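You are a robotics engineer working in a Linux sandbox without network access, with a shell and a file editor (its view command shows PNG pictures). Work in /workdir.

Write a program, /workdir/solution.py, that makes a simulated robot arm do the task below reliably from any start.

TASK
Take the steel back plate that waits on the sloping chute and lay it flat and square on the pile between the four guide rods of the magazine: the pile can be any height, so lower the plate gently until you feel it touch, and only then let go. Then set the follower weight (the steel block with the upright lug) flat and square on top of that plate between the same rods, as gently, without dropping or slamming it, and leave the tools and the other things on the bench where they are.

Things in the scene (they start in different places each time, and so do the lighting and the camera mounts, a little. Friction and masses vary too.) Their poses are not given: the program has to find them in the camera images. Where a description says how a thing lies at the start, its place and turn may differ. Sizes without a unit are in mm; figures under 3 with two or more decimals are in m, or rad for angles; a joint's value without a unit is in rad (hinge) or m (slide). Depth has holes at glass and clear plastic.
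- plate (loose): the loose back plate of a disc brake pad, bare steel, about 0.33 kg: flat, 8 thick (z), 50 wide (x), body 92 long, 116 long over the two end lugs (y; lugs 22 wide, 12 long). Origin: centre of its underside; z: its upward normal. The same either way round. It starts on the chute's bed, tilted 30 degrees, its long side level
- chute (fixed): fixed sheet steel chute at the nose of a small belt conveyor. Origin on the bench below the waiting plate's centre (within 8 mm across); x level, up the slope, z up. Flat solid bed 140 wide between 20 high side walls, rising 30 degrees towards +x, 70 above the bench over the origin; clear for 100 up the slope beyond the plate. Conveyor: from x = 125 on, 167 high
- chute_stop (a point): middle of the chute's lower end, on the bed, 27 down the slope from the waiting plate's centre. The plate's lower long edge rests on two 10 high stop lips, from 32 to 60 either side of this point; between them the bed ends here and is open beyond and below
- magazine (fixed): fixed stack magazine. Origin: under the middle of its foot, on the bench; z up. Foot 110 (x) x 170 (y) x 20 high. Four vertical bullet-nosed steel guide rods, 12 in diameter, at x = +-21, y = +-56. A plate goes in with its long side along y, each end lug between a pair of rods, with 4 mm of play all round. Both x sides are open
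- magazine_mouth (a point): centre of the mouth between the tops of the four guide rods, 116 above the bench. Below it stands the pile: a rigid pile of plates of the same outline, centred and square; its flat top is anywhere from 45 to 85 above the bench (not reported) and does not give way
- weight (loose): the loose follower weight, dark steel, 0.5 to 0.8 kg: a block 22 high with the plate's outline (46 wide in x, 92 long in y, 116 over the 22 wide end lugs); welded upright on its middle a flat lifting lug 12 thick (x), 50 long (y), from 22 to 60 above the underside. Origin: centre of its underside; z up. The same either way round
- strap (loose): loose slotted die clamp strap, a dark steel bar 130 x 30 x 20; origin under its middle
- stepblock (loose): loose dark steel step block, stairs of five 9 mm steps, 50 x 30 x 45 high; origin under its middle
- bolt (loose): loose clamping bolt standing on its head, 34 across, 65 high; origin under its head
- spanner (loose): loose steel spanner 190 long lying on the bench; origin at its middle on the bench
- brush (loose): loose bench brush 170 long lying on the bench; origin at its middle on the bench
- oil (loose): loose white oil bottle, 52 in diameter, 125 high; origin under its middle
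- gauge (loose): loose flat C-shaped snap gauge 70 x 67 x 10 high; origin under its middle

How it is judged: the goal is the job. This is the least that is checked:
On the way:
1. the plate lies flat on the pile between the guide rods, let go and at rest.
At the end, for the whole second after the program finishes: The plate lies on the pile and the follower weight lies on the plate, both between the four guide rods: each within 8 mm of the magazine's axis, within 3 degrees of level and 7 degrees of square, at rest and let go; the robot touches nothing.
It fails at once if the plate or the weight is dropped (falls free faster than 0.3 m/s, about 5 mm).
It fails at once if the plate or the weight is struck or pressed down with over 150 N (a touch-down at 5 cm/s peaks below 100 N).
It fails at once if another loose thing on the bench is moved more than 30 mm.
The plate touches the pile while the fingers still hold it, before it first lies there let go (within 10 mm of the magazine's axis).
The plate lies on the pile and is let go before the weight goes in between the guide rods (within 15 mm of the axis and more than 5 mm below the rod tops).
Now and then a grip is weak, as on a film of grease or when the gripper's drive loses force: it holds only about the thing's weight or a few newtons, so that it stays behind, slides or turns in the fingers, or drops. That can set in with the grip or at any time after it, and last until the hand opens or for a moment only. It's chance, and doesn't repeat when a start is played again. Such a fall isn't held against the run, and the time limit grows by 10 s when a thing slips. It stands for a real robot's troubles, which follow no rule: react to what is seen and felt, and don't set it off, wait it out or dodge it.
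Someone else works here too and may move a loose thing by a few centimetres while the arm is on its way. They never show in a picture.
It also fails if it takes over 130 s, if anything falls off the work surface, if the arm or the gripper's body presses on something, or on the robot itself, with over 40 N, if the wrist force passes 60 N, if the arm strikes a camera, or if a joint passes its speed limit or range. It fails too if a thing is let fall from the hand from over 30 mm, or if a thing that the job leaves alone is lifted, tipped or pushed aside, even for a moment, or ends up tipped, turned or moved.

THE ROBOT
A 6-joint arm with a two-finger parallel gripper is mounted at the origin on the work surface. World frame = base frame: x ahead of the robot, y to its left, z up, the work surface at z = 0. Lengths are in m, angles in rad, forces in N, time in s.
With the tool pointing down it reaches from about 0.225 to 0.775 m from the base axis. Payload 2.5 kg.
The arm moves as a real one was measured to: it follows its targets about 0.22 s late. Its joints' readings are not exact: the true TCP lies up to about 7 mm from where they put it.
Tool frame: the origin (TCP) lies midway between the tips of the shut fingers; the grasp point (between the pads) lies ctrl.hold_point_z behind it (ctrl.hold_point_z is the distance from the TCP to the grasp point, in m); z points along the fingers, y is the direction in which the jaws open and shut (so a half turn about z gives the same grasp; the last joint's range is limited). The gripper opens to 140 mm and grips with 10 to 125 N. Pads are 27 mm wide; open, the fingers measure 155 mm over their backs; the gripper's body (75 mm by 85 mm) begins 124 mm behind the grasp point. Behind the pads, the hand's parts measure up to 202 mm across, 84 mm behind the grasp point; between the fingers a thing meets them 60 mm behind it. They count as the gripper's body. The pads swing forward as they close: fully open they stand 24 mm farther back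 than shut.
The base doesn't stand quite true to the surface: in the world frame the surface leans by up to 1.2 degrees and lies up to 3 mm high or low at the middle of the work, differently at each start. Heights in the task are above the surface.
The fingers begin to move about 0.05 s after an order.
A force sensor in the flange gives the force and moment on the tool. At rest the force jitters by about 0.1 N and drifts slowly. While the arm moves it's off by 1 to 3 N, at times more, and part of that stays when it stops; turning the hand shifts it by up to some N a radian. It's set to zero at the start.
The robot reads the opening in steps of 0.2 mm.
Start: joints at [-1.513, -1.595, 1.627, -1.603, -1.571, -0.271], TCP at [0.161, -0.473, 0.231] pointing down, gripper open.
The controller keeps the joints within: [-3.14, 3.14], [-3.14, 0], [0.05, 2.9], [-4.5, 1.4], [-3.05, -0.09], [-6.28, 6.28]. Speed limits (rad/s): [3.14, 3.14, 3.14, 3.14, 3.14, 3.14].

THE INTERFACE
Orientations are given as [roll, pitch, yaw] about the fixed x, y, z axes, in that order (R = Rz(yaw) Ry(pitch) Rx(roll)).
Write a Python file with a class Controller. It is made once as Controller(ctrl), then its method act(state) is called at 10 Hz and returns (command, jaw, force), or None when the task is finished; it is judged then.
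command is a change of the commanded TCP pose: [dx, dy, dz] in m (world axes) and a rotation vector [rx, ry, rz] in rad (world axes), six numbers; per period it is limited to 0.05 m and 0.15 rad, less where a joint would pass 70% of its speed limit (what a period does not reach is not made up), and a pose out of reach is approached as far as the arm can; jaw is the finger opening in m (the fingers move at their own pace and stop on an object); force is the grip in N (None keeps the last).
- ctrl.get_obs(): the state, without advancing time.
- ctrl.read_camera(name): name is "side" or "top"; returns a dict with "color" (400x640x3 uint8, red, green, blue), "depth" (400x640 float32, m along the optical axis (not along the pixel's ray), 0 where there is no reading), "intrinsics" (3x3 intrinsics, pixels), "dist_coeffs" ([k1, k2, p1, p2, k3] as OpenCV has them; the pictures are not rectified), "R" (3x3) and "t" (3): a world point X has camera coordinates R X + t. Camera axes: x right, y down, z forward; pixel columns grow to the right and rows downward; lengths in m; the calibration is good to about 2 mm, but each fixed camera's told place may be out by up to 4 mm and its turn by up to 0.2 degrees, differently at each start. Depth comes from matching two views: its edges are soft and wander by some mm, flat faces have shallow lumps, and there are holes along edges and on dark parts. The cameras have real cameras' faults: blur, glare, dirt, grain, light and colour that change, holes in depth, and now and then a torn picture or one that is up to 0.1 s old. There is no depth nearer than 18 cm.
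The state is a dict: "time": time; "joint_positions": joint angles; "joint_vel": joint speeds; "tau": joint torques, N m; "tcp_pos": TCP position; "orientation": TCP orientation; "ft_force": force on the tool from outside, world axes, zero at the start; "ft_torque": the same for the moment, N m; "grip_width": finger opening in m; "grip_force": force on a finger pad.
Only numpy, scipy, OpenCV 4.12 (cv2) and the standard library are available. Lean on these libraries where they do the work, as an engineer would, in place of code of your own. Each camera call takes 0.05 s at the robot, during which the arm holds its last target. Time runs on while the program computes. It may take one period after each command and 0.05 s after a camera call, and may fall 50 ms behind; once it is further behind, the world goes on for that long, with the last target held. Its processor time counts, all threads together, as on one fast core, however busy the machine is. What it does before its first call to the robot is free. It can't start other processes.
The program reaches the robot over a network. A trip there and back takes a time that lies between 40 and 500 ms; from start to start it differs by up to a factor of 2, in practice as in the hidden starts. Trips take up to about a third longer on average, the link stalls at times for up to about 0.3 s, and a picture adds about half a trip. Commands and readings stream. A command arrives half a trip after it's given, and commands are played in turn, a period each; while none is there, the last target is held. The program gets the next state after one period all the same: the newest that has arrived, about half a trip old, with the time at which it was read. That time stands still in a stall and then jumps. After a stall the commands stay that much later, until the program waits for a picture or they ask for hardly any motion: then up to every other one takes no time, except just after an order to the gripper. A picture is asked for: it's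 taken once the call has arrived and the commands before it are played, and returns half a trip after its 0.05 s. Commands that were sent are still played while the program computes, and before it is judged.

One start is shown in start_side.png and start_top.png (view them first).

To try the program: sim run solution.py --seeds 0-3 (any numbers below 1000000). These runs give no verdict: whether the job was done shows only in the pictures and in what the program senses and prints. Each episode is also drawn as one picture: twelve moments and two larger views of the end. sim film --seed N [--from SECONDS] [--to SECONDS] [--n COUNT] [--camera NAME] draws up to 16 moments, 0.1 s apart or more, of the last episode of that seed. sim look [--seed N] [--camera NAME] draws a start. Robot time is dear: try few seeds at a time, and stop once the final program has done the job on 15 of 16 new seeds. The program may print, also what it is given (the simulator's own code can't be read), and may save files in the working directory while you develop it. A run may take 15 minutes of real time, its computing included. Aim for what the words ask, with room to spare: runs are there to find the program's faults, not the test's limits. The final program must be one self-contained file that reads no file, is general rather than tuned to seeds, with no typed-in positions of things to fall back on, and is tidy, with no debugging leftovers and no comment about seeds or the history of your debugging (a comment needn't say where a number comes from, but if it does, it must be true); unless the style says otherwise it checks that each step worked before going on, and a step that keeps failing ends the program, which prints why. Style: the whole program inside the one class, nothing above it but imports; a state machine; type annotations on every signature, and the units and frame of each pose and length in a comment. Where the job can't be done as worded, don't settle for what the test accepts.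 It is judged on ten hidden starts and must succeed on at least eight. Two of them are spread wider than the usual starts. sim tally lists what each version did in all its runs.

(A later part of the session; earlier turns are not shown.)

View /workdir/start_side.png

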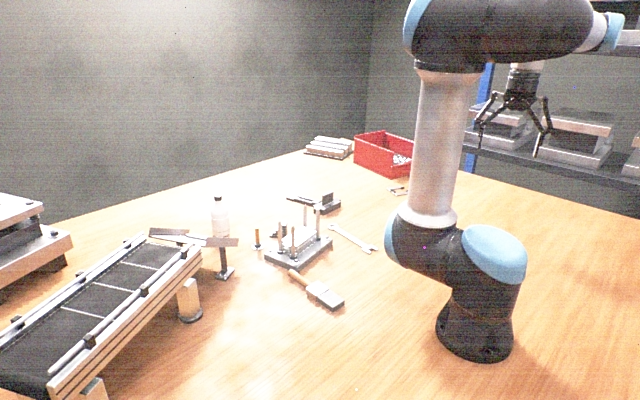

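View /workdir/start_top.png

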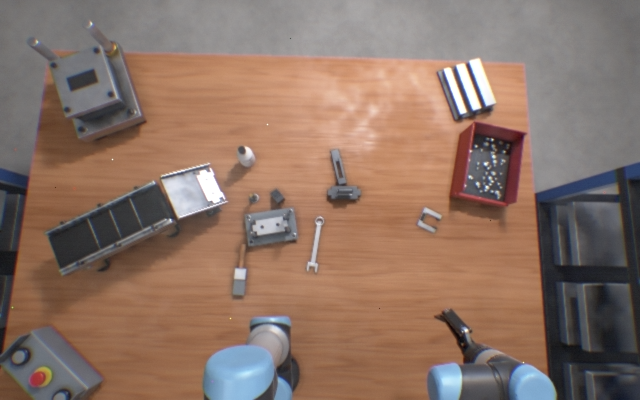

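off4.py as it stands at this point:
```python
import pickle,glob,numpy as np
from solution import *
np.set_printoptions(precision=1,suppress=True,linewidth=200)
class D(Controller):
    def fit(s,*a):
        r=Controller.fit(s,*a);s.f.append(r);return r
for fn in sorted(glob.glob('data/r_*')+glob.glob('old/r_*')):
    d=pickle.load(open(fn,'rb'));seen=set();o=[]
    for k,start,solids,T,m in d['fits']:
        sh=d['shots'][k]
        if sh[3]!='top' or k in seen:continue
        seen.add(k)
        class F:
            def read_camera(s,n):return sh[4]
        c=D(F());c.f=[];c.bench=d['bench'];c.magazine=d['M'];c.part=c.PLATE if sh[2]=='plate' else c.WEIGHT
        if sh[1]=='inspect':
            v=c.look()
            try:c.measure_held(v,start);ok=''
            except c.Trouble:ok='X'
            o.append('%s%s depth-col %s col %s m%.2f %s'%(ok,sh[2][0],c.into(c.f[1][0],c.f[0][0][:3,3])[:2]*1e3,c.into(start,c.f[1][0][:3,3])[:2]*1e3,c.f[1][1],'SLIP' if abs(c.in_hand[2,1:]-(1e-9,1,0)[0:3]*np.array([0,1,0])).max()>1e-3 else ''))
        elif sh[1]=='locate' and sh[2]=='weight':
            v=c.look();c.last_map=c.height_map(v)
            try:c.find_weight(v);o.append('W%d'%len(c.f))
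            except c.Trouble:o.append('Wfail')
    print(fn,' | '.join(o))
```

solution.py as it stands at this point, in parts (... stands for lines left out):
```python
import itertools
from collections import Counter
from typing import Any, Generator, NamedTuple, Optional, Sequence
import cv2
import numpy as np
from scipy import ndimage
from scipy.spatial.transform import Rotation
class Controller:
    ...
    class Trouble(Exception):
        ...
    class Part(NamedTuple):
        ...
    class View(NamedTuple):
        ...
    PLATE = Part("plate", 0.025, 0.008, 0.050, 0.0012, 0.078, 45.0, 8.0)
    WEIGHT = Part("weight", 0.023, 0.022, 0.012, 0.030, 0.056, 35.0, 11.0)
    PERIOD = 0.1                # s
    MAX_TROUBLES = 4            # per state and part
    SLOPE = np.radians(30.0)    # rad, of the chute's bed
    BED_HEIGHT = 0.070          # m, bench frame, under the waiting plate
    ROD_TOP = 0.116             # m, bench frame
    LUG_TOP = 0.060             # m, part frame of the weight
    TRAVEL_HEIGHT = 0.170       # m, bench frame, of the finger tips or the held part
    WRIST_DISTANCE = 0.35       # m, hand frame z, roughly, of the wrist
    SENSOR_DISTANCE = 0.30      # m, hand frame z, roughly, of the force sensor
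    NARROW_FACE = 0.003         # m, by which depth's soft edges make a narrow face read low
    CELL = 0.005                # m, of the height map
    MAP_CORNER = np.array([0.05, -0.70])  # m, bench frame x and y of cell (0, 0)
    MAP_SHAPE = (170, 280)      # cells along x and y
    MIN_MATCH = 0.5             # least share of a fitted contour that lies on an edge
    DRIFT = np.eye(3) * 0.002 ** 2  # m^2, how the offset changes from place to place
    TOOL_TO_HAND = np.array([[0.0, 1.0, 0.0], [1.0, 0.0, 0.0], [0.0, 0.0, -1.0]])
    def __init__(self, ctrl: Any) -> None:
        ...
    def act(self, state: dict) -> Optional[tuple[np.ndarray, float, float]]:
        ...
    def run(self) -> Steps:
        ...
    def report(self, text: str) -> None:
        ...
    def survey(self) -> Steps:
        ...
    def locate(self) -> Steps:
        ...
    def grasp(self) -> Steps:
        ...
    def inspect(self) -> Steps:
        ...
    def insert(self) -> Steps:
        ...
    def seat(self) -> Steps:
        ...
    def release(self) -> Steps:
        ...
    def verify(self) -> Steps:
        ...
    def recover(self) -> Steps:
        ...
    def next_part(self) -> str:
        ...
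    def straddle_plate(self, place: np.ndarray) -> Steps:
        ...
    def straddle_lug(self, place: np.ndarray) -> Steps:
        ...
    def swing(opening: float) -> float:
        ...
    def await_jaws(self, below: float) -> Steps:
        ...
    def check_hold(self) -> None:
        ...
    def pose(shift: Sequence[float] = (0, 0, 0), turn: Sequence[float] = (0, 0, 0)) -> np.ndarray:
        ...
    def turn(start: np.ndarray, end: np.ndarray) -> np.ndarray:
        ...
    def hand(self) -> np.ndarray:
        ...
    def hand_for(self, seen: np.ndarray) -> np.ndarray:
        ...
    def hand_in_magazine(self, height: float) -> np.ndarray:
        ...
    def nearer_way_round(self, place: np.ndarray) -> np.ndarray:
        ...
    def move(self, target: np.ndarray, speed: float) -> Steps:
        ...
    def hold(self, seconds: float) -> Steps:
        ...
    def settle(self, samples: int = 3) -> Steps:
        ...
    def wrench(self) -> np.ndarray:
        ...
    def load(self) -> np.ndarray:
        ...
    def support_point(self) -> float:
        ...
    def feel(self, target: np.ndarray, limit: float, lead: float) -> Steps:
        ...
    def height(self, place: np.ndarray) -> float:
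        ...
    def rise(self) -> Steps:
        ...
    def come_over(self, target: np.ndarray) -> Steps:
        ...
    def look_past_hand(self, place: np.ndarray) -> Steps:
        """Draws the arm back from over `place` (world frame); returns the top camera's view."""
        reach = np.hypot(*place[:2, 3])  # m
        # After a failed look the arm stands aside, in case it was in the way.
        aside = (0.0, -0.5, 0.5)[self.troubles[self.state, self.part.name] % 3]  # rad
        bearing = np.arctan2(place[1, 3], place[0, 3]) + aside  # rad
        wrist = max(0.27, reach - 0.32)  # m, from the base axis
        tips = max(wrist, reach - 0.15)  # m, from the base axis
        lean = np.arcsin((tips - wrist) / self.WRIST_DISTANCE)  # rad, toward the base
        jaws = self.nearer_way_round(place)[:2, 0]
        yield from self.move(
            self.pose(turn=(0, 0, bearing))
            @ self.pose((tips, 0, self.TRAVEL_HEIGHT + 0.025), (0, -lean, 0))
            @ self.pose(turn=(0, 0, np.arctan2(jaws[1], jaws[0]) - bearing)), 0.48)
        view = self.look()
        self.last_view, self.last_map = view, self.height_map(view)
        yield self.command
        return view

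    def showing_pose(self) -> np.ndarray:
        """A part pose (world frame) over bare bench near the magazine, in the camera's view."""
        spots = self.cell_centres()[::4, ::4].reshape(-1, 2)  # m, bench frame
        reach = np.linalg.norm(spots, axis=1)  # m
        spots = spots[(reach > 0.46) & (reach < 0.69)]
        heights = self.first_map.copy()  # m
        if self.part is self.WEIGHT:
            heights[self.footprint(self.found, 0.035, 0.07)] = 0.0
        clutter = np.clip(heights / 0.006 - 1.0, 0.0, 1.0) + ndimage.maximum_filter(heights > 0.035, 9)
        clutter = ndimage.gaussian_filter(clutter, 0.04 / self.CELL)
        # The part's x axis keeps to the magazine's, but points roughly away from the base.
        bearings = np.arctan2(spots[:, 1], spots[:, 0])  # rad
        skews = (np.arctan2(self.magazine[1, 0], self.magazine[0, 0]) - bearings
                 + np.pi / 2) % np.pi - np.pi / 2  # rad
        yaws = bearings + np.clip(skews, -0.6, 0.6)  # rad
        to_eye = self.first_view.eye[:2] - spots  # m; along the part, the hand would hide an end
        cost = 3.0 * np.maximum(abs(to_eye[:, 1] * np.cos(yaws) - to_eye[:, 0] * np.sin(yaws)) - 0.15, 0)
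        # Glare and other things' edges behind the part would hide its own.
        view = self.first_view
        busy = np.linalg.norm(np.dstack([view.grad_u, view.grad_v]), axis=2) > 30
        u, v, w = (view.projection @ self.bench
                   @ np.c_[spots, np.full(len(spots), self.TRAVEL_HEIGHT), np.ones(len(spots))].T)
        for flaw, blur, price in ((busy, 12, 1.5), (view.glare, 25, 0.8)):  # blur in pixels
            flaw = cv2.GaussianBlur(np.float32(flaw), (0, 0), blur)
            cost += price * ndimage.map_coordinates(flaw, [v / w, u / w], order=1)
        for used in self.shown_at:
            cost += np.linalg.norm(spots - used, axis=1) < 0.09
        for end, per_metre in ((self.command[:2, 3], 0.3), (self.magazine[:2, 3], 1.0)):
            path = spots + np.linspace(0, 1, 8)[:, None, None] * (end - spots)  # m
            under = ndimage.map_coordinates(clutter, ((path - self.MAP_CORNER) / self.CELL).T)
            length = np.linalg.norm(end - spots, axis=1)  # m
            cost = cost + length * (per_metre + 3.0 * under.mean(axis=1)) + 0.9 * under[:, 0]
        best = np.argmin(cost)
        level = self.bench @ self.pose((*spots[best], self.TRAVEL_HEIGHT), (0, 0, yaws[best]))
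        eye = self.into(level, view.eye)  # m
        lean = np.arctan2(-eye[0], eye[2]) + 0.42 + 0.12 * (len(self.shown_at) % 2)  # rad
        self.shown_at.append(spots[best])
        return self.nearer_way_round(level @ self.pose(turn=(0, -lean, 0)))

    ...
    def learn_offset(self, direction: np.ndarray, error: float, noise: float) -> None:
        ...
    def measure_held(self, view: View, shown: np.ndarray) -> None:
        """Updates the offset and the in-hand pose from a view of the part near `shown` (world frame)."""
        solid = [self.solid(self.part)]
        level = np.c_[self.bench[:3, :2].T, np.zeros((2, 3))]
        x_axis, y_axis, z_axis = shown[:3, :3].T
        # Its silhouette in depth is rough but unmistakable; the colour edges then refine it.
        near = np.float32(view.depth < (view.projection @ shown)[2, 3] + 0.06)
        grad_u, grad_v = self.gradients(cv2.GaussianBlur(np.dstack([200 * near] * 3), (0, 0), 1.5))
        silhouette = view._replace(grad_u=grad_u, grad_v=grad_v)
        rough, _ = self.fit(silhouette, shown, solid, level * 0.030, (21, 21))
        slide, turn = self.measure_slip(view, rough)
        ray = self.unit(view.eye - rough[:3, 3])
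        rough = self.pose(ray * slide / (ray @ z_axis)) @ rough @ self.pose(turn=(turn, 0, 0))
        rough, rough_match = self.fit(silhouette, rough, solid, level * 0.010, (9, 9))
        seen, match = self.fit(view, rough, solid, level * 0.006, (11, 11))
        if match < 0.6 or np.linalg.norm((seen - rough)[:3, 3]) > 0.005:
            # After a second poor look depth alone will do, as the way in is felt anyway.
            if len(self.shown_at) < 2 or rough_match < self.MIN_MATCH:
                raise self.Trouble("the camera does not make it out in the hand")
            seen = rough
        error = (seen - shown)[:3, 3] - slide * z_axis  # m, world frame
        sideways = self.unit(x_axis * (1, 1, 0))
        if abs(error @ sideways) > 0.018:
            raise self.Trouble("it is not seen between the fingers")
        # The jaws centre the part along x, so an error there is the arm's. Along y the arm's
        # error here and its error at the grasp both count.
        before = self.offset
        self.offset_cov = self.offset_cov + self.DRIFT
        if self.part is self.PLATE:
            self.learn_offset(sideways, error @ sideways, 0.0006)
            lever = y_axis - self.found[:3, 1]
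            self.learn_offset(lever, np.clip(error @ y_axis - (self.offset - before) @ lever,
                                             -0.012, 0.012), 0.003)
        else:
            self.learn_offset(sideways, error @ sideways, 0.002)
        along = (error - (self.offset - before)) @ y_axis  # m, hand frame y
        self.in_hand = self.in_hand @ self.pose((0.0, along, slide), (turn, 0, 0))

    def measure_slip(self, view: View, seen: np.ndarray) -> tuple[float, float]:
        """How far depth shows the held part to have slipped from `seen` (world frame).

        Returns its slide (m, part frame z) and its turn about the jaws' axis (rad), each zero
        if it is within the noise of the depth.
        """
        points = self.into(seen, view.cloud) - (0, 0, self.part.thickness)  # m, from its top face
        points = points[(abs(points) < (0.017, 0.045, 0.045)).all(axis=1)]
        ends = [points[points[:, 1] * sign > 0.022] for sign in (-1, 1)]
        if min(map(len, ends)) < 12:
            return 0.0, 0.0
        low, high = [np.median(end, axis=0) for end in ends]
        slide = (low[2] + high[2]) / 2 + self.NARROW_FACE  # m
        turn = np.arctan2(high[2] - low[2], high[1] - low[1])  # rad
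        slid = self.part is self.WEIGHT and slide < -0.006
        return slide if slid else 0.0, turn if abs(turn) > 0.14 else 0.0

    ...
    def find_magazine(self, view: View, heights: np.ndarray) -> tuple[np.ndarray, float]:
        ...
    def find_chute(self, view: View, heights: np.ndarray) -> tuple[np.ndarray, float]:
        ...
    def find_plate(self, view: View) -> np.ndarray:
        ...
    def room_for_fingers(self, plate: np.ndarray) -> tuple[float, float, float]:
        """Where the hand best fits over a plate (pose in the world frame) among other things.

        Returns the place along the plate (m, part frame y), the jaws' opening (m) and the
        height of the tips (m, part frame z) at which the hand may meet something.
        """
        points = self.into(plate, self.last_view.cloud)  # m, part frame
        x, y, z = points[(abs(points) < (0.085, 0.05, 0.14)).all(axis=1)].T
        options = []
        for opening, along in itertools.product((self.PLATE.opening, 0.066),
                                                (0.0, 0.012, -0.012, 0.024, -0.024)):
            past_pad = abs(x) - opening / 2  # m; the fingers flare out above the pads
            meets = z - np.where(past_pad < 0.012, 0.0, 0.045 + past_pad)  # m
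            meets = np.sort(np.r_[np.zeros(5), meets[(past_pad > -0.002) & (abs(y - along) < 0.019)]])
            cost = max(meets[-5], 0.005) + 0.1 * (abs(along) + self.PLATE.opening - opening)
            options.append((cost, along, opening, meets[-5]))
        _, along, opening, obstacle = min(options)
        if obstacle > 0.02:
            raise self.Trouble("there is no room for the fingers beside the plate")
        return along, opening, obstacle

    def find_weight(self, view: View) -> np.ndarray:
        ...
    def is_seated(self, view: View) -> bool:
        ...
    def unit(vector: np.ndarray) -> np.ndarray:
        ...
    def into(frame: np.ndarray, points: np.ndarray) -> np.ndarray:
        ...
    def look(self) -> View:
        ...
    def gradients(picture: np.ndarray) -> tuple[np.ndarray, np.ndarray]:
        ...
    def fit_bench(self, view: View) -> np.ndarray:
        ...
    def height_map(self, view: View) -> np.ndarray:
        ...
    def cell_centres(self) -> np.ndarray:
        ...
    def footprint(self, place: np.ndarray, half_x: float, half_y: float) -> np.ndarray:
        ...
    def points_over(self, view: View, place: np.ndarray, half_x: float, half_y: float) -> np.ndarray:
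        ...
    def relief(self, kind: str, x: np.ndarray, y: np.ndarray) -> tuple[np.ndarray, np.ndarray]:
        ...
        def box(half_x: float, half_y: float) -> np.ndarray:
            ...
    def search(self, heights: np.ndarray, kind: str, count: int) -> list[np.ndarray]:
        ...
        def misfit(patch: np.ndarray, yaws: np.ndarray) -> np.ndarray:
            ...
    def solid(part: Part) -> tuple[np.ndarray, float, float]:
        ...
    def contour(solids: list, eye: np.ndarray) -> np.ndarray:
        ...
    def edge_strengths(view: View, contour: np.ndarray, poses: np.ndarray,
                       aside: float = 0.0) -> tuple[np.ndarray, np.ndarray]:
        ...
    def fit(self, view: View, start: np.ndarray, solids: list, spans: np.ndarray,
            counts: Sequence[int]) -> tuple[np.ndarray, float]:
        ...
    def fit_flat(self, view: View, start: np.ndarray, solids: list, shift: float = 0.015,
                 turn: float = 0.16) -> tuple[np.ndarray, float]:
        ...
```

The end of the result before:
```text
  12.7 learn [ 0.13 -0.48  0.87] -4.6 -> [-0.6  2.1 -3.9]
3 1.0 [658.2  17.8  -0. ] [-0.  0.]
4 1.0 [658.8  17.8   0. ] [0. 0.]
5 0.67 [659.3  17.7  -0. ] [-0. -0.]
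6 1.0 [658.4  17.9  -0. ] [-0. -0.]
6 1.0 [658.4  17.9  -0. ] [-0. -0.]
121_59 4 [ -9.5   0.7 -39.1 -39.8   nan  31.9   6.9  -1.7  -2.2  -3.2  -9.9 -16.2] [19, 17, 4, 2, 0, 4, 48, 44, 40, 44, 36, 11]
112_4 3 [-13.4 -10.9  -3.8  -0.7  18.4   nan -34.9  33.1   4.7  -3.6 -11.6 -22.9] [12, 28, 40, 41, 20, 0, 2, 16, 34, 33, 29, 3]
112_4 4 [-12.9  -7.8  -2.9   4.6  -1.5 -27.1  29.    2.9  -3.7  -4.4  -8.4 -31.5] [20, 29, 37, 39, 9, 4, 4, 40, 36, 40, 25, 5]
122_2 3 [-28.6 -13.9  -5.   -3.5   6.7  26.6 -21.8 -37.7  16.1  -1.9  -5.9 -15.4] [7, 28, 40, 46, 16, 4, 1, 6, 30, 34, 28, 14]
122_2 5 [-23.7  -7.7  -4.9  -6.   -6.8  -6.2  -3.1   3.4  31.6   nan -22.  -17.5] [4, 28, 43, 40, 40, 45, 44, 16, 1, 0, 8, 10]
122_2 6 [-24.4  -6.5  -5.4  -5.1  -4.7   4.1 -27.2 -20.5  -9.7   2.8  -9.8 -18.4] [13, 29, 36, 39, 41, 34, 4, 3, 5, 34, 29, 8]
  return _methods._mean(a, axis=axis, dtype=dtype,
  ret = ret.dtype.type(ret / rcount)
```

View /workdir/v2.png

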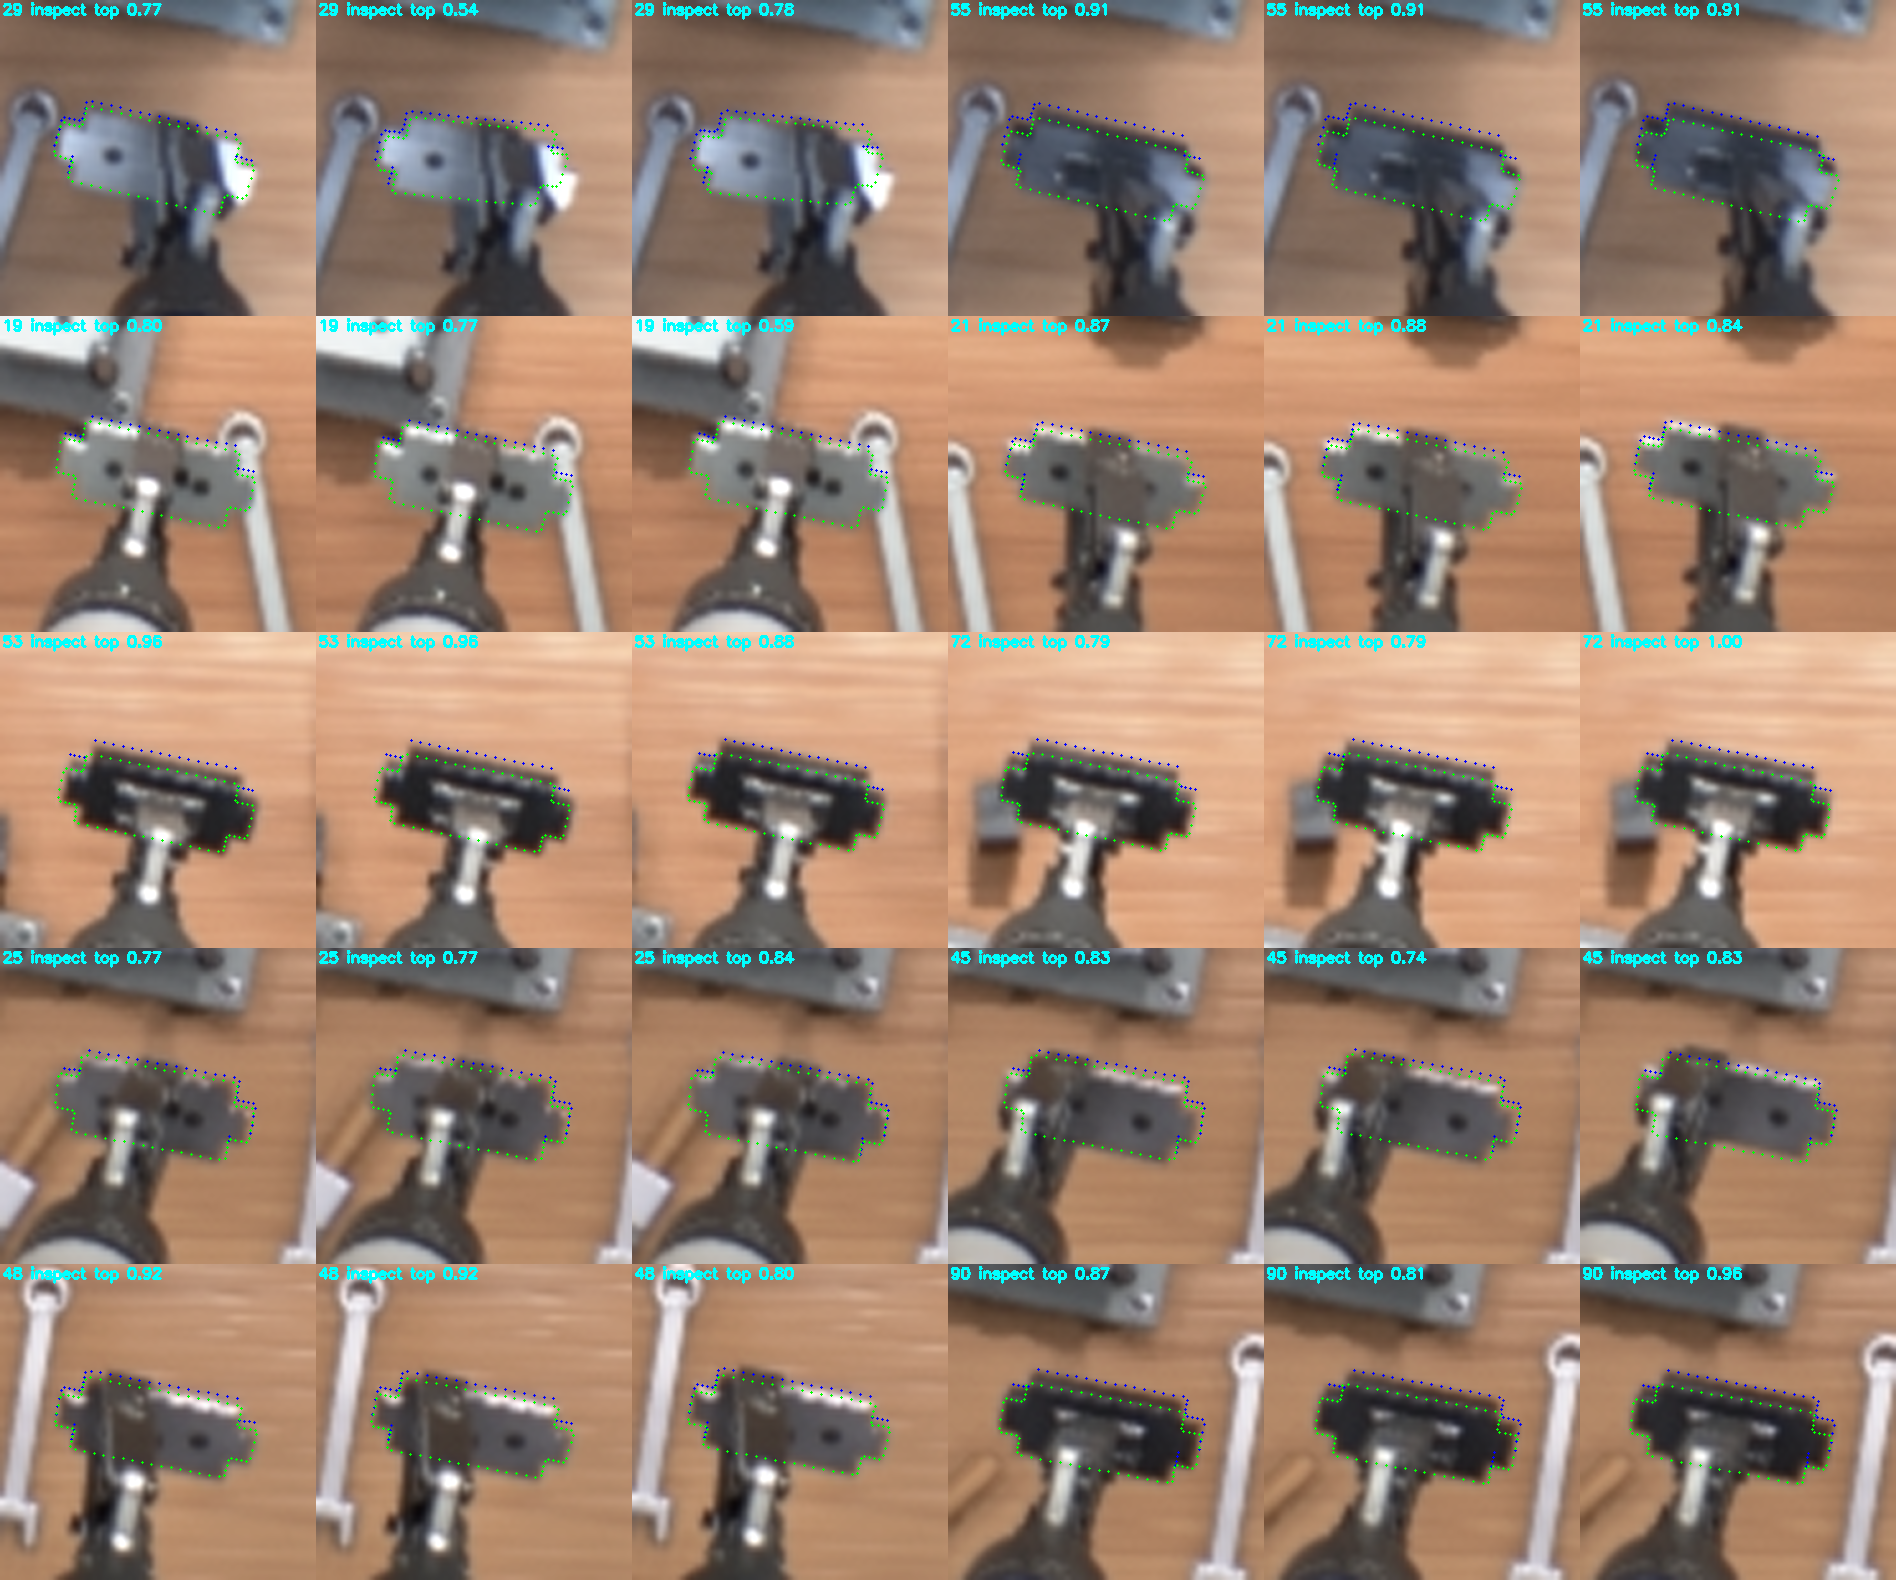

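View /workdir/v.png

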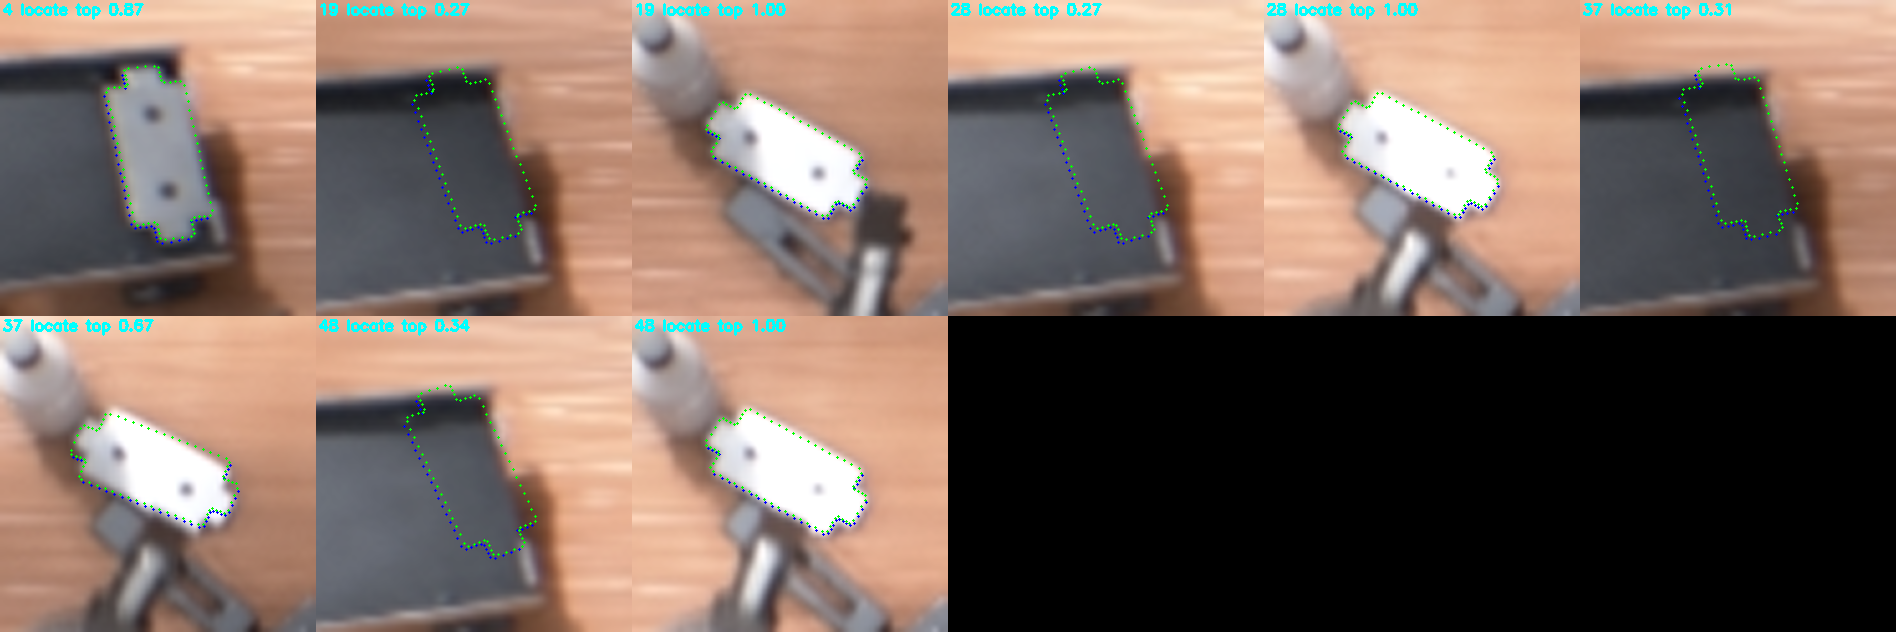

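```bash
cd /workdir; python3 - <<'E'
exec(open('ed.py').read())
rep("        rough, _ = self.fit(silhouette, shown","        seen, match = self.fit(view, rough",'''        rough, rough_match = self.fit(silhouette, shown, solid, level * 0.030, (21, 21))
        slide, turn = self.measure_slip(view, rough)
        if slide or turn:  # believed only if the silhouette agrees
            ray = self.unit(view.eye - rough[:3, 3])
            slipped = self.pose(ray * slide / (ray @ z_axis)) @ rough @ self.pose(turn=(turn, 0, 0))
            slipped, slipped_match = self.fit(silhouette, slipped, solid, level * 0.010, (9, 9))
            if slipped_match > rough_match - 0.1:
                rough, rough_match = slipped, slipped_match
            else:
                slide, turn = 0.0, 0.0
''')
rep("        points = points[(abs(points) < (0.017, 0.045, 0.045))","            return 0.0, 0.0",'''        hand = cv2.dilate(np.uint8(points[:, 2] > 0.05).reshape(view.depth.shape), np.ones((7, 7)))
        points = points[(abs(points) < (0.017, 0.046, 0.05)).all(axis=1) & (hand.ravel() == 0)]
        ends = [points[points[:, 1] * sign > 0.02] for sign in (-1, 1)]
        if min(map(len, ends)) < 25:
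''')
sub("- 0.15, 0)","- 0.08, 0)")
sub("reach - 0.15)","reach - 0.20)")
sub("= min(options)","= sorted(options)[self.troubles[\"grasp\", \"plate\"]]")
save()
E
mv data/r_* old/; cat >> off4.py <<'E'
E
sed -i "s/v=c.look()$/v=c.look();c.shown_at=[1]/; s/o.append('%s%s depth-col.*/o.append('%s%s m%.2f %s %s'%(ok,sh[2][0],c.f[-1][1],np.array(c.measure_slip(v,c.f[0][0])).round(3),'SLIP' if len(c.f)>2 else ''))/" off4.py; python3 off4.py | grep -cE "SLIP"; python3 off4.py | grep -E "SLIP|X|fail"; cat solution.py
```

```text
0
old/r_112_4.pkl Xp m0.59 [0. 0.]  | p m0.84 [0. 0.]  | W1 | w m0.88 [0. 0.]  | W1 | w m1.00 [0. 0.] 
import itertools
from collections import Counter
from typing import Any, Generator, NamedTuple, Optional, Sequence

import cv2
import numpy as np
from scipy import ndimage
from scipy.spatial.transform import Rotation


class Controller:
    """Lays the back plate, then the follower weight, on the pile in the magazine.

    States: survey, then for each part
    locate -> grasp -> inspect -> insert -> seat -> release -> verify.
    A state is a generator: it yields one hand pose per period and returns the next state.
    A failed check raises Trouble, and recover leads back to locate or inspect.

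    Units are m, rad, N and s. A pose is a 4x4 matrix. Frames:
      world  the base frame as the cameras see it; poses are in it unless said otherwise
      robot  the base frame as the joint readings give it; world = robot + self.offset
      bench  the world frame leaned and raised onto the work surface
      hand   origin at the TCP, x along the jaws' travel, z from the tips to the wrist
      part   origin under the part's middle, x across it, y along it, z up
    """

    class Trouble(Exception):
        """A step did not work."""

    class Part(NamedTuple):
        name: str
        half_width: float   # m, part frame x, of the outline
        thickness: float    # m, part frame z, of the outline
        grip_width: float   # m, part frame x, where the pads hold it
        tip_height: float   # m, part frame z, of the finger tips while they hold it
        opening: float      # m, of the jaws on the way down to it
        grip: float         # N
        seat_force: float   # N, support from below that shows it is seated

    class View(NamedTuple):
        glare: np.ndarray       # which pixels are washed out
        grad_u: np.ndarray      # Lab colour gradient along the rectified picture's rows
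        grad_v: np.ndarray      # the same along its columns
        depth: np.ndarray       # m, along the optical axis
        cloud: np.ndarray       # m, world frame, a point per pixel
        projection: np.ndarray  # 3x4, world frame to pixels
        eye: np.ndarray         # m, world frame, the camera's place

    Steps = Generator[np.ndarray, None, Any]  # yields hand poses, robot frame

    PLATE = Part("plate", 0.025, 0.008, 0.050, 0.0012, 0.078, 45.0, 8.0)
    WEIGHT = Part("weight", 0.023, 0.022, 0.012, 0.030, 0.056, 35.0, 11.0)

    PERIOD = 0.1                # s
    MAX_TROUBLES = 4            # per state and part
    SLOPE = np.radians(30.0)    # rad, of the chute's bed
    BED_HEIGHT = 0.070          # m, bench frame, under the waiting plate
    ROD_TOP = 0.116             # m, bench frame
    LUG_TOP = 0.060             # m, part frame of the weight
    TRAVEL_HEIGHT = 0.170       # m, bench frame, of the finger tips or the held part
    WRIST_DISTANCE = 0.35       # m, hand frame z, roughly, of the wrist
    SENSOR_DISTANCE = 0.30      # m, hand frame z, roughly, of the force sensor
    NARROW_FACE = 0.003         # m, by which depth's soft edges make a narrow face read low
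    CELL = 0.005                # m, of the height map
    MAP_CORNER = np.array([0.05, -0.70])  # m, bench frame x and y of cell (0, 0)
    MAP_SHAPE = (170, 280)      # cells along x and y
    MIN_MATCH = 0.5             # least share of a fitted contour that lies on an edge
    DRIFT = np.eye(3) * 0.002 ** 2  # m^2, how the offset changes from place to place
    TOOL_TO_HAND = np.array([[0.0, 1.0, 0.0], [1.0, 0.0, 0.0], [0.0, 0.0, -1.0]])

    def __init__(self, ctrl: Any) -> None:
        self.ctrl = ctrl
        self.obs: dict = {}
        self.state = "survey"
        self.machine = self.run()
        self.part = self.PLATE
        self.holding = False
        self.jaw = self.PLATE.opening             # m
        self.command: Optional[np.ndarray] = None  # hand pose, robot frame
        self.rectify: tuple = ()                  # the top camera's undistortion maps
        self.first_view: Optional[Controller.View] = None
        self.last_view: Optional[Controller.View] = None
        self.troubles: Counter = Counter()        # by state and part
        self.bench = np.eye(4)                    # world frame
        self.magazine = np.eye(4)                 # world frame
        self.chute = np.eye(4)                    # world frame, the plate's place on the bed
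        self.chute_match = 0.0                    # how well the plate's contour fitted there
        self.found = np.eye(4)                    # world frame, the part before it is grasped
        self.in_hand = np.eye(4)                  # hand frame, the held part
        self.pile = 0.0                           # m, bench frame, the top of the pile
        self.first_map = np.zeros(self.MAP_SHAPE)  # m, bench frame, heights at the start
        self.last_map = np.zeros(self.MAP_SHAPE)  # m, bench frame, heights at the last look
        self.offset = np.zeros(3)                 # m, world minus robot frame, near the hand
        self.offset_cov = np.eye(3) * 0.005 ** 2  # m^2
        self.at_grasp: tuple = ()                 # offset, offset_cov and in_hand at the grasp
        self.shown_at: list = []                  # m, bench frame x and y, spots used since
        self.free = np.zeros(6)                   # N and N m, world axes, read out of contact

    # ------------------------------------------------------------------ state machine

    def act(self, state: dict) -> Optional[tuple[np.ndarray, float, float]]:
        self.obs = state
        if self.command is None:
            self.command = self.hand()
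        target = next(self.machine, None)  # hand pose, robot frame
        if target is None:
            return None
        step = np.r_[target[:3, 3] - self.command[:3, 3], self.turn(self.command, target)]
        self.command = target
        return step, self.jaw, self.part.grip

    def run(self) -> Steps:
        states = {"survey": self.survey, "locate": self.locate, "grasp": self.grasp,
                  "inspect": self.inspect, "insert": self.insert, "seat": self.seat,
                  "release": self.release, "verify": self.verify, "recover": self.recover}
        while self.state != "done":
            try:
                self.state = yield from states[self.state]()
            except self.Trouble as trouble:
                self.report(str(trouble))
                self.troubles[self.state, self.part.name] += 1
                if self.troubles[self.state, self.part.name] >= self.MAX_TROUBLES:
                    self.report(f"giving up, this step keeps failing: {trouble}")
                    return
                if self.state != "survey":
                    self.state = "recover"
        self.report("the plate and the weight lie on the pile")

    def report(self, text: str) -> None:
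        print(f"{self.obs['time']:6.1f} s  {self.state} {self.part.name}: {text}")

    def survey(self) -> Steps:
        """Finds the bench, the magazine and the chute; two pictures must agree."""
        magazines, piles, maps = [], [], []
        for _ in range(2):
            view = self.look()
            if not maps:
                self.bench = self.fit_bench(view)
            maps.append(self.height_map(view))
            magazine, pile = self.find_magazine(view, maps[-1])
            magazines.append(magazine)
            piles.append(pile)
            yield self.command
        if np.linalg.norm(magazines[0][:3, 3] - magazines[1][:3, 3]) > 0.002:
            raise self.Trouble("two pictures disagree on the magazine's place")
        self.magazine, self.pile = magazines[1], float(np.mean(piles))
        self.first_view, self.first_map = view, np.mean(maps, axis=0)
        self.chute, self.chute_match = self.find_chute(view, self.first_map)
        self.found = self.chute
        return "locate"

    def locate(self) -> Steps:
        """Looks for the part with the hand close by, as it may have been moved or dropped."""
        self.jaw = self.part.opening
        view = yield from self.look_past_hand(self.found)
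        lost_at_magazine = np.linalg.norm((self.found - self.magazine)[:2, 3]) < 0.06
        if lost_at_magazine and self.is_seated(view):
            self.report("it has slipped into place on the pile")
            return self.next_part()
        find = self.find_plate if self.part is self.PLATE else self.find_weight
        self.found = self.nearer_way_round(find(view))
        return "grasp"

    def grasp(self) -> Steps:
        part = self.part
        place = self.found  # world frame
        self.offset_cov = self.offset_cov + self.DRIFT
        if part is self.PLATE:
            yield from self.straddle_plate(place)
        else:
            yield from self.straddle_lug(place)
        opening = self.jaw  # m
        while self.jaw > part.grip_width - 0.004:
            self.jaw -= 0.007
            yield self.command
        self.jaw = max(part.grip_width - 0.015, 0.0)
        yield from self.await_jaws(opening - 0.004)
        if abs(self.obs["grip_width"] - part.grip_width) > 0.006:
            raise self.Trouble(f"the jaws shut to {self.obs['grip_width'] * 1e3:.0f} mm")
        if self.obs["grip_force"] < part.grip / 2:
            raise self.Trouble("the grip is weak")
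        self.holding = True
        self.at_grasp = self.offset, self.offset_cov, self.in_hand
        self.shown_at = []
        yield from self.move(self.pose((0, 0, 0.015)) @ self.command, 0.05)
        yield from self.rise()
        return "inspect"

    def inspect(self) -> Steps:
        """Shows the held part to the camera, leaning so that the wrist doesn't hide it."""
        self.offset, self.offset_cov, self.in_hand = self.at_grasp
        shown = self.showing_pose()
        yield from self.move(self.hand_for(shown @ np.linalg.inv(self.in_hand)), 0.3)
        yield from self.settle(1)
        view = self.look()
        yield self.command
        self.check_hold()
        self.measure_held(view, shown)
        return "insert"

    def insert(self) -> Steps:
        """Feels the way between the rods' noses."""
        self.magazine = self.nearer_way_round(self.magazine)
        yield from self.move(self.hand_in_magazine(self.TRAVEL_HEIGHT - 0.01), 0.25)
        for _ in range(4):
            yield from self.move(self.hand_in_magazine(self.ROD_TOP + 0.007), 0.06)
            self.free = yield from self.settle()
            if not (yield from self.feel(self.hand_in_magazine(self.ROD_TOP - 0.010), 3.5, 0.003)):
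                return "seat"
            push = self.load()[:3] * (1, 1, 0)  # N, world axes
            if np.linalg.norm(push) < 1.0:
                raise self.Trouble("it stands on a rod's tip")
            self.report("it brushes a rod, moving aside")
            self.offset = self.offset - 0.0025 * self.unit(push)
        raise self.Trouble("it does not go between the rods")

    def seat(self) -> Steps:
        """Lowers the part until the pile carries it, evenly at both ends."""
        part = self.part
        floor = self.pile + self.NARROW_FACE  # m, bench frame
        if part is self.PLATE:
            yield from self.move(self.hand_in_magazine(floor + 0.008), 0.035)
            yield from self.settle(1)
        else:  # it may have slid down the long grip, so it is felt all the way
            floor += self.PLATE.thickness
            yield from self.feel(self.hand_in_magazine(floor + 0.007), 5.0, 0.0035)
        for force in part.seat_force + np.arange(0.0, 12.0, 1.0):  # N
            if not (yield from self.feel(self.hand_in_magazine(floor - 0.018), force, 0.0017)):
                raise self.Trouble("no pile was felt")
            if abs(self.support_point()) < 0.03:
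                break
        touched = self.hand()  # robot frame
        yield from self.move(touched, 0.02)
        yield from self.settle(7)
        if self.load()[2] < 2.0:
            raise self.Trouble("the pile does not carry it")
        up = self.magazine[:3, 2]
        early = (touched - self.hand_in_magazine(floor))[:3, 3] @ up  # m
        if early > 0.010:
            raise self.Trouble("it stops short of the pile")
        self.learn_offset(up, -early, 0.001)
        return "release"

    def release(self) -> Steps:
        self.holding = False
        self.jaw = self.part.grip_width + 0.016
        for _ in range(30):
            yield self.command
            if self.obs["grip_width"] > self.jaw - 0.004:
                break
        else:
            raise self.Trouble("the jaws do not open")
        yield from self.rise()
        return "verify"

    def verify(self) -> Steps:
        self.found = self.magazine
        view = yield from self.look_past_hand(self.magazine)
        if not self.is_seated(view):
            raise self.Trouble("it is not seen lying on the pile")
        return self.next_part()

    def recover(self) -> Steps:
        """Backs away upward; a part that is still held is measured again."""
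        yield from self.move(self.pose((0, 0, 0.004)) @ self.command, 0.1)
        if not self.holding:
            self.jaw = max(self.obs["grip_width"], self.part.grip_width + 0.016)
            yield from self.hold(0.3)
        yield from self.rise()
        return "inspect" if self.holding else "locate"

    def next_part(self) -> str:
        if self.part is self.WEIGHT:
            return "done"
        self.part = self.WEIGHT
        self.found = self.search(self.first_map, "weight", 1)[0]
        return "locate"

    # ------------------------------------------------------------------ grasping

    def straddle_plate(self, place: np.ndarray) -> Steps:
        """Sets the tips just clear of what the plate (`place`, world frame) lies on."""
        part, normal = self.PLATE, place[:3, 2]
        doubt = 0.002 + 1.9 * np.sqrt(normal @ self.offset_cov @ normal)  # m, along the normal
        on_chute = np.linalg.norm((place - self.chute)[:3, 3]) < 0.015
        if on_chute:
            along, first, last = 0.0, doubt, -0.015  # m, part frame y, z and z of the tips
        else:  # a dropped plate may lie on something, with nothing under the fingers
            along, self.jaw, obstacle = self.room_for_fingers(place)
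            first = max(obstacle, part.thickness) + doubt
            last = -doubt if self.height(place) < 0.003 else 0.0
        tips = place @ self.pose((0, along, -self.swing(self.jaw)))  # world frame
        yield from self.come_over(tips @ self.pose((0, 0, first + 0.018)))
        yield from self.move(self.hand_for(tips @ self.pose((0, 0, first))), 0.06)
        self.free = yield from self.settle()
        felt = yield from self.feel(self.hand_for(tips @ self.pose((0, 0, last))), 2.5, 0.0011)
        touched = self.hand()  # robot frame
        early = (touched - self.hand_for(tips))[:3, 3] @ normal  # m
        if on_chute and not felt:
            raise self.Trouble("the chute's bed was not felt")
        if on_chute:
< truncated lines 304-650 >
...                    @ self.pose((0, 0, -self.PLATE.thickness)))
            plate, match = self.fit_flat(view, rough, solid)
            if match >= self.MIN_MATCH:
                return plate
        if waiting_match >= 0.5 * self.chute_match:
            return waiting
        raise self.Trouble("the plate is not found")

    def room_for_fingers(self, plate: np.ndarray) -> tuple[float, float, float]:
        """Where the hand best fits over a plate (pose in the world frame) among other things.

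        Returns the place along the plate (m, part frame y), the jaws' opening (m) and the
        height of the tips (m, part frame z) at which the hand may meet something.
        """
        points = self.into(plate, self.last_view.cloud)  # m, part frame
        x, y, z = points[(abs(points) < (0.085, 0.05, 0.14)).all(axis=1)].T
        options = []
        for opening, along in itertools.product((self.PLATE.opening, 0.066),
                                                (0.0, 0.012, -0.012, 0.024, -0.024)):
            past_pad = abs(x) - opening / 2  # m; the fingers flare out above the pads
            meets = z - np.where(past_pad < 0.012, 0.0, 0.045 + past_pad)  # m
            meets = np.sort(np.r_[np.zeros(5), meets[(past_pad > -0.002) & (abs(y - along) < 0.019)]])
            cost = max(meets[-5], 0.005) + 0.1 * (abs(along) + self.PLATE.opening - opening)
            options.append((cost, along, opening, meets[-5]))
        _, along, opening, obstacle = sorted(options)[self.troubles["grasp", "plate"]]
        if obstacle > 0.02:
            raise self.Trouble("there is no room for the fingers beside the plate")
        return along, opening, obstacle

    def find_weight(self, view: View) -> np.ndarray:
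        """The pose (world frame) of the weight standing on the bench."""
        for rough in self.search(self.last_map, "weight", 3):
            weight, _ = self.fit_flat(view, rough, [self.solid(self.WEIGHT)], 0.006, 0.14)
            _, y, z = self.points_over(view, weight, 0.013, 0.048).T  # m, part frame
            ends = np.array([np.median(z[y * sign > 0.032]) for sign in (-1, 1)])  # m
            lug = np.percentile(z[abs(y) < 0.025], 85)  # m
            if (abs(ends - self.WEIGHT.thickness) < 0.010).all() and 0.042 < lug < 0.075:
                return weight
        raise self.Trouble("the weight is not found standing on the bench")

    def is_seated(self, view: View) -> bool:
        """Whether depth shows the current part lying on the pile."""
        points = self.points_over(view, self.magazine, 0.016, 0.040)  # m, magazine frame
        rise = points[:, 2] - self.pile  # m
        if self.part is self.PLATE:
            ends = [np.median(rise[points[:, 1] * sign > 0.01]) for sign in (-1, 1)]
            return bool(0.004 < np.mean(ends) < 0.014 and np.ptp(ends) < 0.008)
        lug = np.percentile(rise[abs(points[:, 1]) < 0.02], 85) - self.PLATE.thickness  # m
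        return bool(0.040 < lug < self.LUG_TOP + 0.010)

    # ------------------------------------------------------------------ depth

    @staticmethod
    def unit(vector: np.ndarray) -> np.ndarray:
        return vector / np.linalg.norm(vector)

    @staticmethod
    def into(frame: np.ndarray, points: np.ndarray) -> np.ndarray:
        """Points (m, world frame) in the frame with the given pose (world frame)."""
        return (points - frame[:3, 3]) @ frame[:3, :3]

    def look(self) -> View:
        shot = self.ctrl.read_camera("top")
        lens = shot["intrinsics"]
        if not self.rectify:
            self.rectify = cv2.initUndistortRectifyMap(
                lens, shot["dist_coeffs"], None, lens, shot["depth"].shape[::-1], cv2.CV_32FC1)
        eye = -shot["R"].T @ shot["t"]  # m, world frame
        colour = cv2.remap(shot["color"], *self.rectify, cv2.INTER_CUBIC)
        # Hue counts double: it tells steel from wood, and shadows hardly change it.
        lab = cv2.cvtColor(colour, cv2.COLOR_RGB2Lab) * np.float32([1, 2, 2])
        lab = cv2.GaussianBlur(lab, (0, 0), 0.6)
        depth = cv2.remap(shot["depth"], *self.rectify, cv2.INTER_NEAREST)
        nearest = ndimage.distance_transform_edt(depth == 0, return_distances=False,
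                                                 return_indices=True)
        depth = cv2.medianBlur(depth[tuple(nearest)], 3)
        v, u = np.indices(depth.shape)
        rays = np.dstack([u, v, np.ones_like(u)]) @ (np.linalg.inv(lens).T @ shot["R"])
        return self.View(lab[..., 0] > 240, *self.gradients(lab), depth,
                         (rays * depth[..., None]).reshape(-1, 3) + eye,
                         lens @ np.c_[shot["R"], shot["t"]], eye)

    @staticmethod
    def gradients(picture: np.ndarray) -> tuple[np.ndarray, np.ndarray]:
        return cv2.Sobel(picture, -1, 1, 0, ksize=1), cv2.Sobel(picture, -1, 0, 1, ksize=1)

    def fit_bench(self, view: View) -> np.ndarray:
        """The bench frame's pose (world frame), from the surface within the arm's reach."""
        points = view.cloud[::7]
        points = points[(np.hypot(points[:, 0], points[:, 1]) < 0.8) & (points[:, 0] > 0.15)
                        & (abs(points[:, 2]) < 0.03)]
        basis = np.c_[points[:, :2], np.ones(len(points))]
        inliers = np.ones(len(points), bool)
        for tolerance in (0.010, 0.006, 0.005, 0.005):  # m
            plane = np.linalg.lstsq(basis[inliers], points[inliers, 2], rcond=None)[0]
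            inliers = abs(basis @ plane - points[:, 2]) < tolerance
        return self.pose((0, 0, plane[2]), (plane[1], -plane[0], 0))

    def height_map(self, view: View) -> np.ndarray:
        """The greatest height (m, bench frame) in each cell, leaving out the raised arm."""
        points = self.into(self.bench, view.cloud)
        cells = np.round((points[:, :2] - self.MAP_CORNER) / self.CELL).astype(int)
        arm = cv2.dilate(np.uint8(points[:, 2] > 0.17).reshape(view.depth.shape), np.ones((11, 11)))
        keep = (cells >= 0).all(axis=1) & (cells < self.MAP_SHAPE).all(axis=1) & (arm.ravel() == 0)
        heights = np.zeros(self.MAP_SHAPE, np.float32)
        np.maximum.at(heights, tuple(cells[keep].T), points[keep, 2].astype(np.float32))
        return heights

    def cell_centres(self) -> np.ndarray:
        """The x and y (m, bench frame) of every cell of the height map."""
        return self.MAP_CORNER + self.CELL * np.dstack(np.indices(self.MAP_SHAPE))

    def footprint(self, place: np.ndarray, half_x: float, half_y: float) -> np.ndarray:
        """The cells under a rectangle (half sizes in m) about `place` (world frame)."""
        local = np.linalg.inv(self.bench) @ place
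        xy = (self.cell_centres() - local[:2, 3]) @ local[:2, :2]
        return (abs(xy) < (half_x, half_y)).all(axis=2)

    def points_over(self, view: View, place: np.ndarray, half_x: float, half_y: float) -> np.ndarray:
        """Depth points (m, frame of `place`) over a rectangle about `place` (world frame)."""
        points = self.into(place, view.cloud)
        points = points[(abs(points) < (half_x, half_y, 0.175)).all(axis=1)]
        if len(points) < 30:
            raise self.Trouble("the top camera's view is blocked")
        return points

    def relief(self, kind: str, x: np.ndarray, y: np.ndarray) -> tuple[np.ndarray, np.ndarray]:
        """A thing's height (m) at x, y (m, its own frame), and where that height is compared."""
        def box(half_x: float, half_y: float) -> np.ndarray:
            return (abs(x) <= half_x) & (abs(y) <= half_y)

        if kind == "magazine":
            return np.where(box(0.027, 0.058), 0.045, 0.020 * box(0.055, 0.085)), box(0.067, 0.097)
        if kind == "chute":
            bed = self.BED_HEIGHT + x * np.tan(self.SLOPE) + 0.009 * ((x < 0.018) | (abs(y) > 0.065))
            return (bed * ((x > -0.030) & (abs(y) < 0.075)),
                    (x > -0.05) & (x < 0.10) & (abs(y) < 0.095))
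        outline = box(0.024, 0.046) | box(0.011, 0.058)
        if kind == "weight":
            return np.where(box(0.007, 0.025), 0.055, 0.022 * outline), box(0.035, 0.070)
        return 0.009 * outline, box(0.040, 0.073)

    def search(self, heights: np.ndarray, kind: str, count: int) -> list[np.ndarray]:
        """The `count` poses on the bench (world frame) at which a thing best fits the map."""
        ceiling, radius = {"magazine": (0.045, 24), "chute": (0.2, 28),
                           "weight": (0.07, 16), "plate": (0.010, 17)}[kind]  # m, cells
        heights = np.clip(heights, 0.0, ceiling).astype(np.float32)
        if kind == "weight":
            heights[self.footprint(self.magazine, 0.065, 0.095)] = 0.0
        x, y = np.mgrid[-radius:radius + 1, -radius:radius + 1] * self.CELL

        def misfit(patch: np.ndarray, yaws: np.ndarray) -> np.ndarray:
            costs = []
            for cos, sin in zip(np.cos(yaws), np.sin(yaws)):
                relief, mask = self.relief(kind, x * cos + y * sin, y * cos - x * sin)
                relief = cv2.GaussianBlur(relief.astype(np.float32), (0, 0), 0.8)
                costs.append(cv2.matchTemplate(patch, relief, cv2.TM_SQDIFF,
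                                               mask=mask.astype(np.float32)) / mask.sum())
            return np.array(costs)

        coarse_yaws = np.radians(np.arange(0, 360 if kind == "chute" else 180, 15))
        coarse = misfit(heights, coarse_yaws)
        poses = []
        for _ in range(count):
            k, i, j = np.unravel_index(coarse.argmin(), coarse.shape)
            coarse[:, max(i - 8, 0):i + 9, max(j - 8, 0):j + 9] = np.inf
            yaws = coarse_yaws[k] + np.radians(np.arange(-12, 13, 2))
            i, j = max(i - 3, 0), max(j - 3, 0)
            fine = misfit(heights[i:i + 2 * radius + 7, j:j + 2 * radius + 7], yaws)
            k, di, dj = np.unravel_index(fine.argmin(), fine.shape)
            xy = self.MAP_CORNER + self.CELL * (np.array([i + di, j + dj]) + radius)  # m
            poses.append(self.bench @ self.pose((*xy, 0), (0, 0, yaws[k])))
        return poses

    # ------------------------------------------------------------------ colour edges

    @staticmethod
    def solid(part: Part) -> tuple[np.ndarray, float, float]:
        """A part as a prism: anticlockwise outline, bottom and top (m, part frame)."""
        end = np.array([(part.half_width, 0.046), (0.011, 0.046), (0.011, 0.058),
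                        (-0.011, 0.058), (-0.011, 0.046), (-part.half_width, 0.046)])
        return np.r_[end, -end], 0.0, part.thickness

    @staticmethod
    def contour(solids: list, eye: np.ndarray) -> np.ndarray:
        """The prisms' contour seen from `eye` (m), as homogeneous points (m), in their own frame.

        The axes are rim, stretch, point, coordinate. A side that faces the camera mirrors the
        bench more or less, so either its top or its bottom rim may be the edge that shows.
        """
        stretches = []
        for outline, bottom, top in solids:
            for a, b in zip(outline, np.roll(outline, -1, axis=0)):
                facing = np.dot((b[1] - a[1], a[0] - b[0]), eye[:2] - a) > 0
                count = 4 * int(np.ceil(np.linalg.norm(b - a) / 0.025))
                xy = a + (np.arange(count)[:, None] + 0.5) / count * (b - a)
                stretches.append([np.c_[xy, np.full(count, z), np.ones(count)].reshape(-1, 4, 4)
                                  for z in (top, bottom if facing else top)])
        return np.concatenate(stretches, axis=1)

    @staticmethod
    def edge_strengths(view: View, contour: np.ndarray, poses: np.ndarray,
                       aside: float = 0.0) -> tuple[np.ndarray, np.ndarray]:
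        """The colour change across the contour, read `aside` pixels beside it.

        It is given by pose (world frame), rim and stretch, with each stretch's share of the
        contour's length by pose.
        """
        pixels = np.float32(view.projection @ poses) @ np.float32(contour.reshape(-1, 4).T)
        shape = (len(poses), *contour.shape[:3])
        u, v = [(pixels[:, axis] / pixels[:, 2]).reshape(shape) for axis in (0, 1)]
        du, dv = u[..., -1:] - u[..., :1], v[..., -1:] - v[..., :1]
        length = np.hypot(du, dv) + 1e-6
        normal_u, normal_v = dv / length, -du / length
        places = [w.reshape(len(poses), -1) for w in (u + aside * normal_u, v + aside * normal_v)]
        grad_u, grad_v = [np.einsum("prskc->prsc", cv2.remap(grad, *places, cv2.INTER_LINEAR)
                                    .reshape(*shape, 3)) for grad in (view.grad_u, view.grad_v)]
        strength = np.linalg.norm(grad_u * normal_u + grad_v * normal_v, axis=3) / shape[3]
        return strength, length[:, 0, :, 0] / length[:, 0].sum(axis=1)

    def fit(self, view: View, start: np.ndarray, solids: list, spans: np.ndarray,
            counts: Sequence[int]) -> tuple[np.ndarray, float]:
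        """The pose near `start` (world frame) that lays the prisms on the picture's edges.

        Each row of `spans` is a way in which the pose may differ, and how far: a shift (m)
        and a rotation vector (rad), world axes. Also returns the share of the contour that
        lies on an edge, leaving out stretches that depth shows to be behind something.
        """
        contour = self.contour(solids, self.into(start, view.eye))
        u, v, distance = view.projection @ start @ contour[0].mean(axis=1).T
        depth = ndimage.map_coordinates(view.depth, [v / distance, u / distance], order=0)
        contour = contour[:, depth > distance - 0.06]
        if contour.shape[1] < 8:
            return start, 0.0
        best = start
        for _ in range(4):
            steps = np.array(list(itertools.product(*[np.linspace(-1, 1, n) for n in counts]))) @ spans
            poses = np.tile(best, (len(steps), 1, 1))
            poses[:, :3, :3] = Rotation.from_rotvec(steps[:, 3:]).as_matrix() @ best[:3, :3]
            poses[:, :3, 3] += steps[:, :3]
            strength, share = self.edge_strengths(view, contour, poses)
            rims = np.sqrt(strength + 4.0)
            best = poses[np.argmax((share * (2 * rims.max(axis=1) + rims.min(axis=1))).sum(axis=1))]
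            spans = spans * 2 / (np.array(counts)[:, None] - 1)
            counts = (5,) * len(counts)
        (on, share), (inside, _), (outside, _) = [
            self.edge_strengths(view, contour, best[None], aside) for aside in (0.0, -2.5, 2.5)]
        return best, float(share[(on > np.maximum(inside, outside) + 5.0).any(axis=1)].sum())

    def fit_flat(self, view: View, start: np.ndarray, solids: list, shift: float = 0.015,
                 turn: float = 0.16) -> tuple[np.ndarray, float]:
        """`fit` within `shift` (m) and `turn` (rad) in the plane of `start` (world frame)."""
        x_axis, y_axis, z_axis = start[:3, :3].T
        spans = np.array([[*x_axis * shift, 0, 0, 0], [*y_axis * shift, 0, 0, 0],
                          [0, 0, 0, *z_axis * turn]])
        return self.fit(view, start, solids, spans, (13, 13, 9))
```

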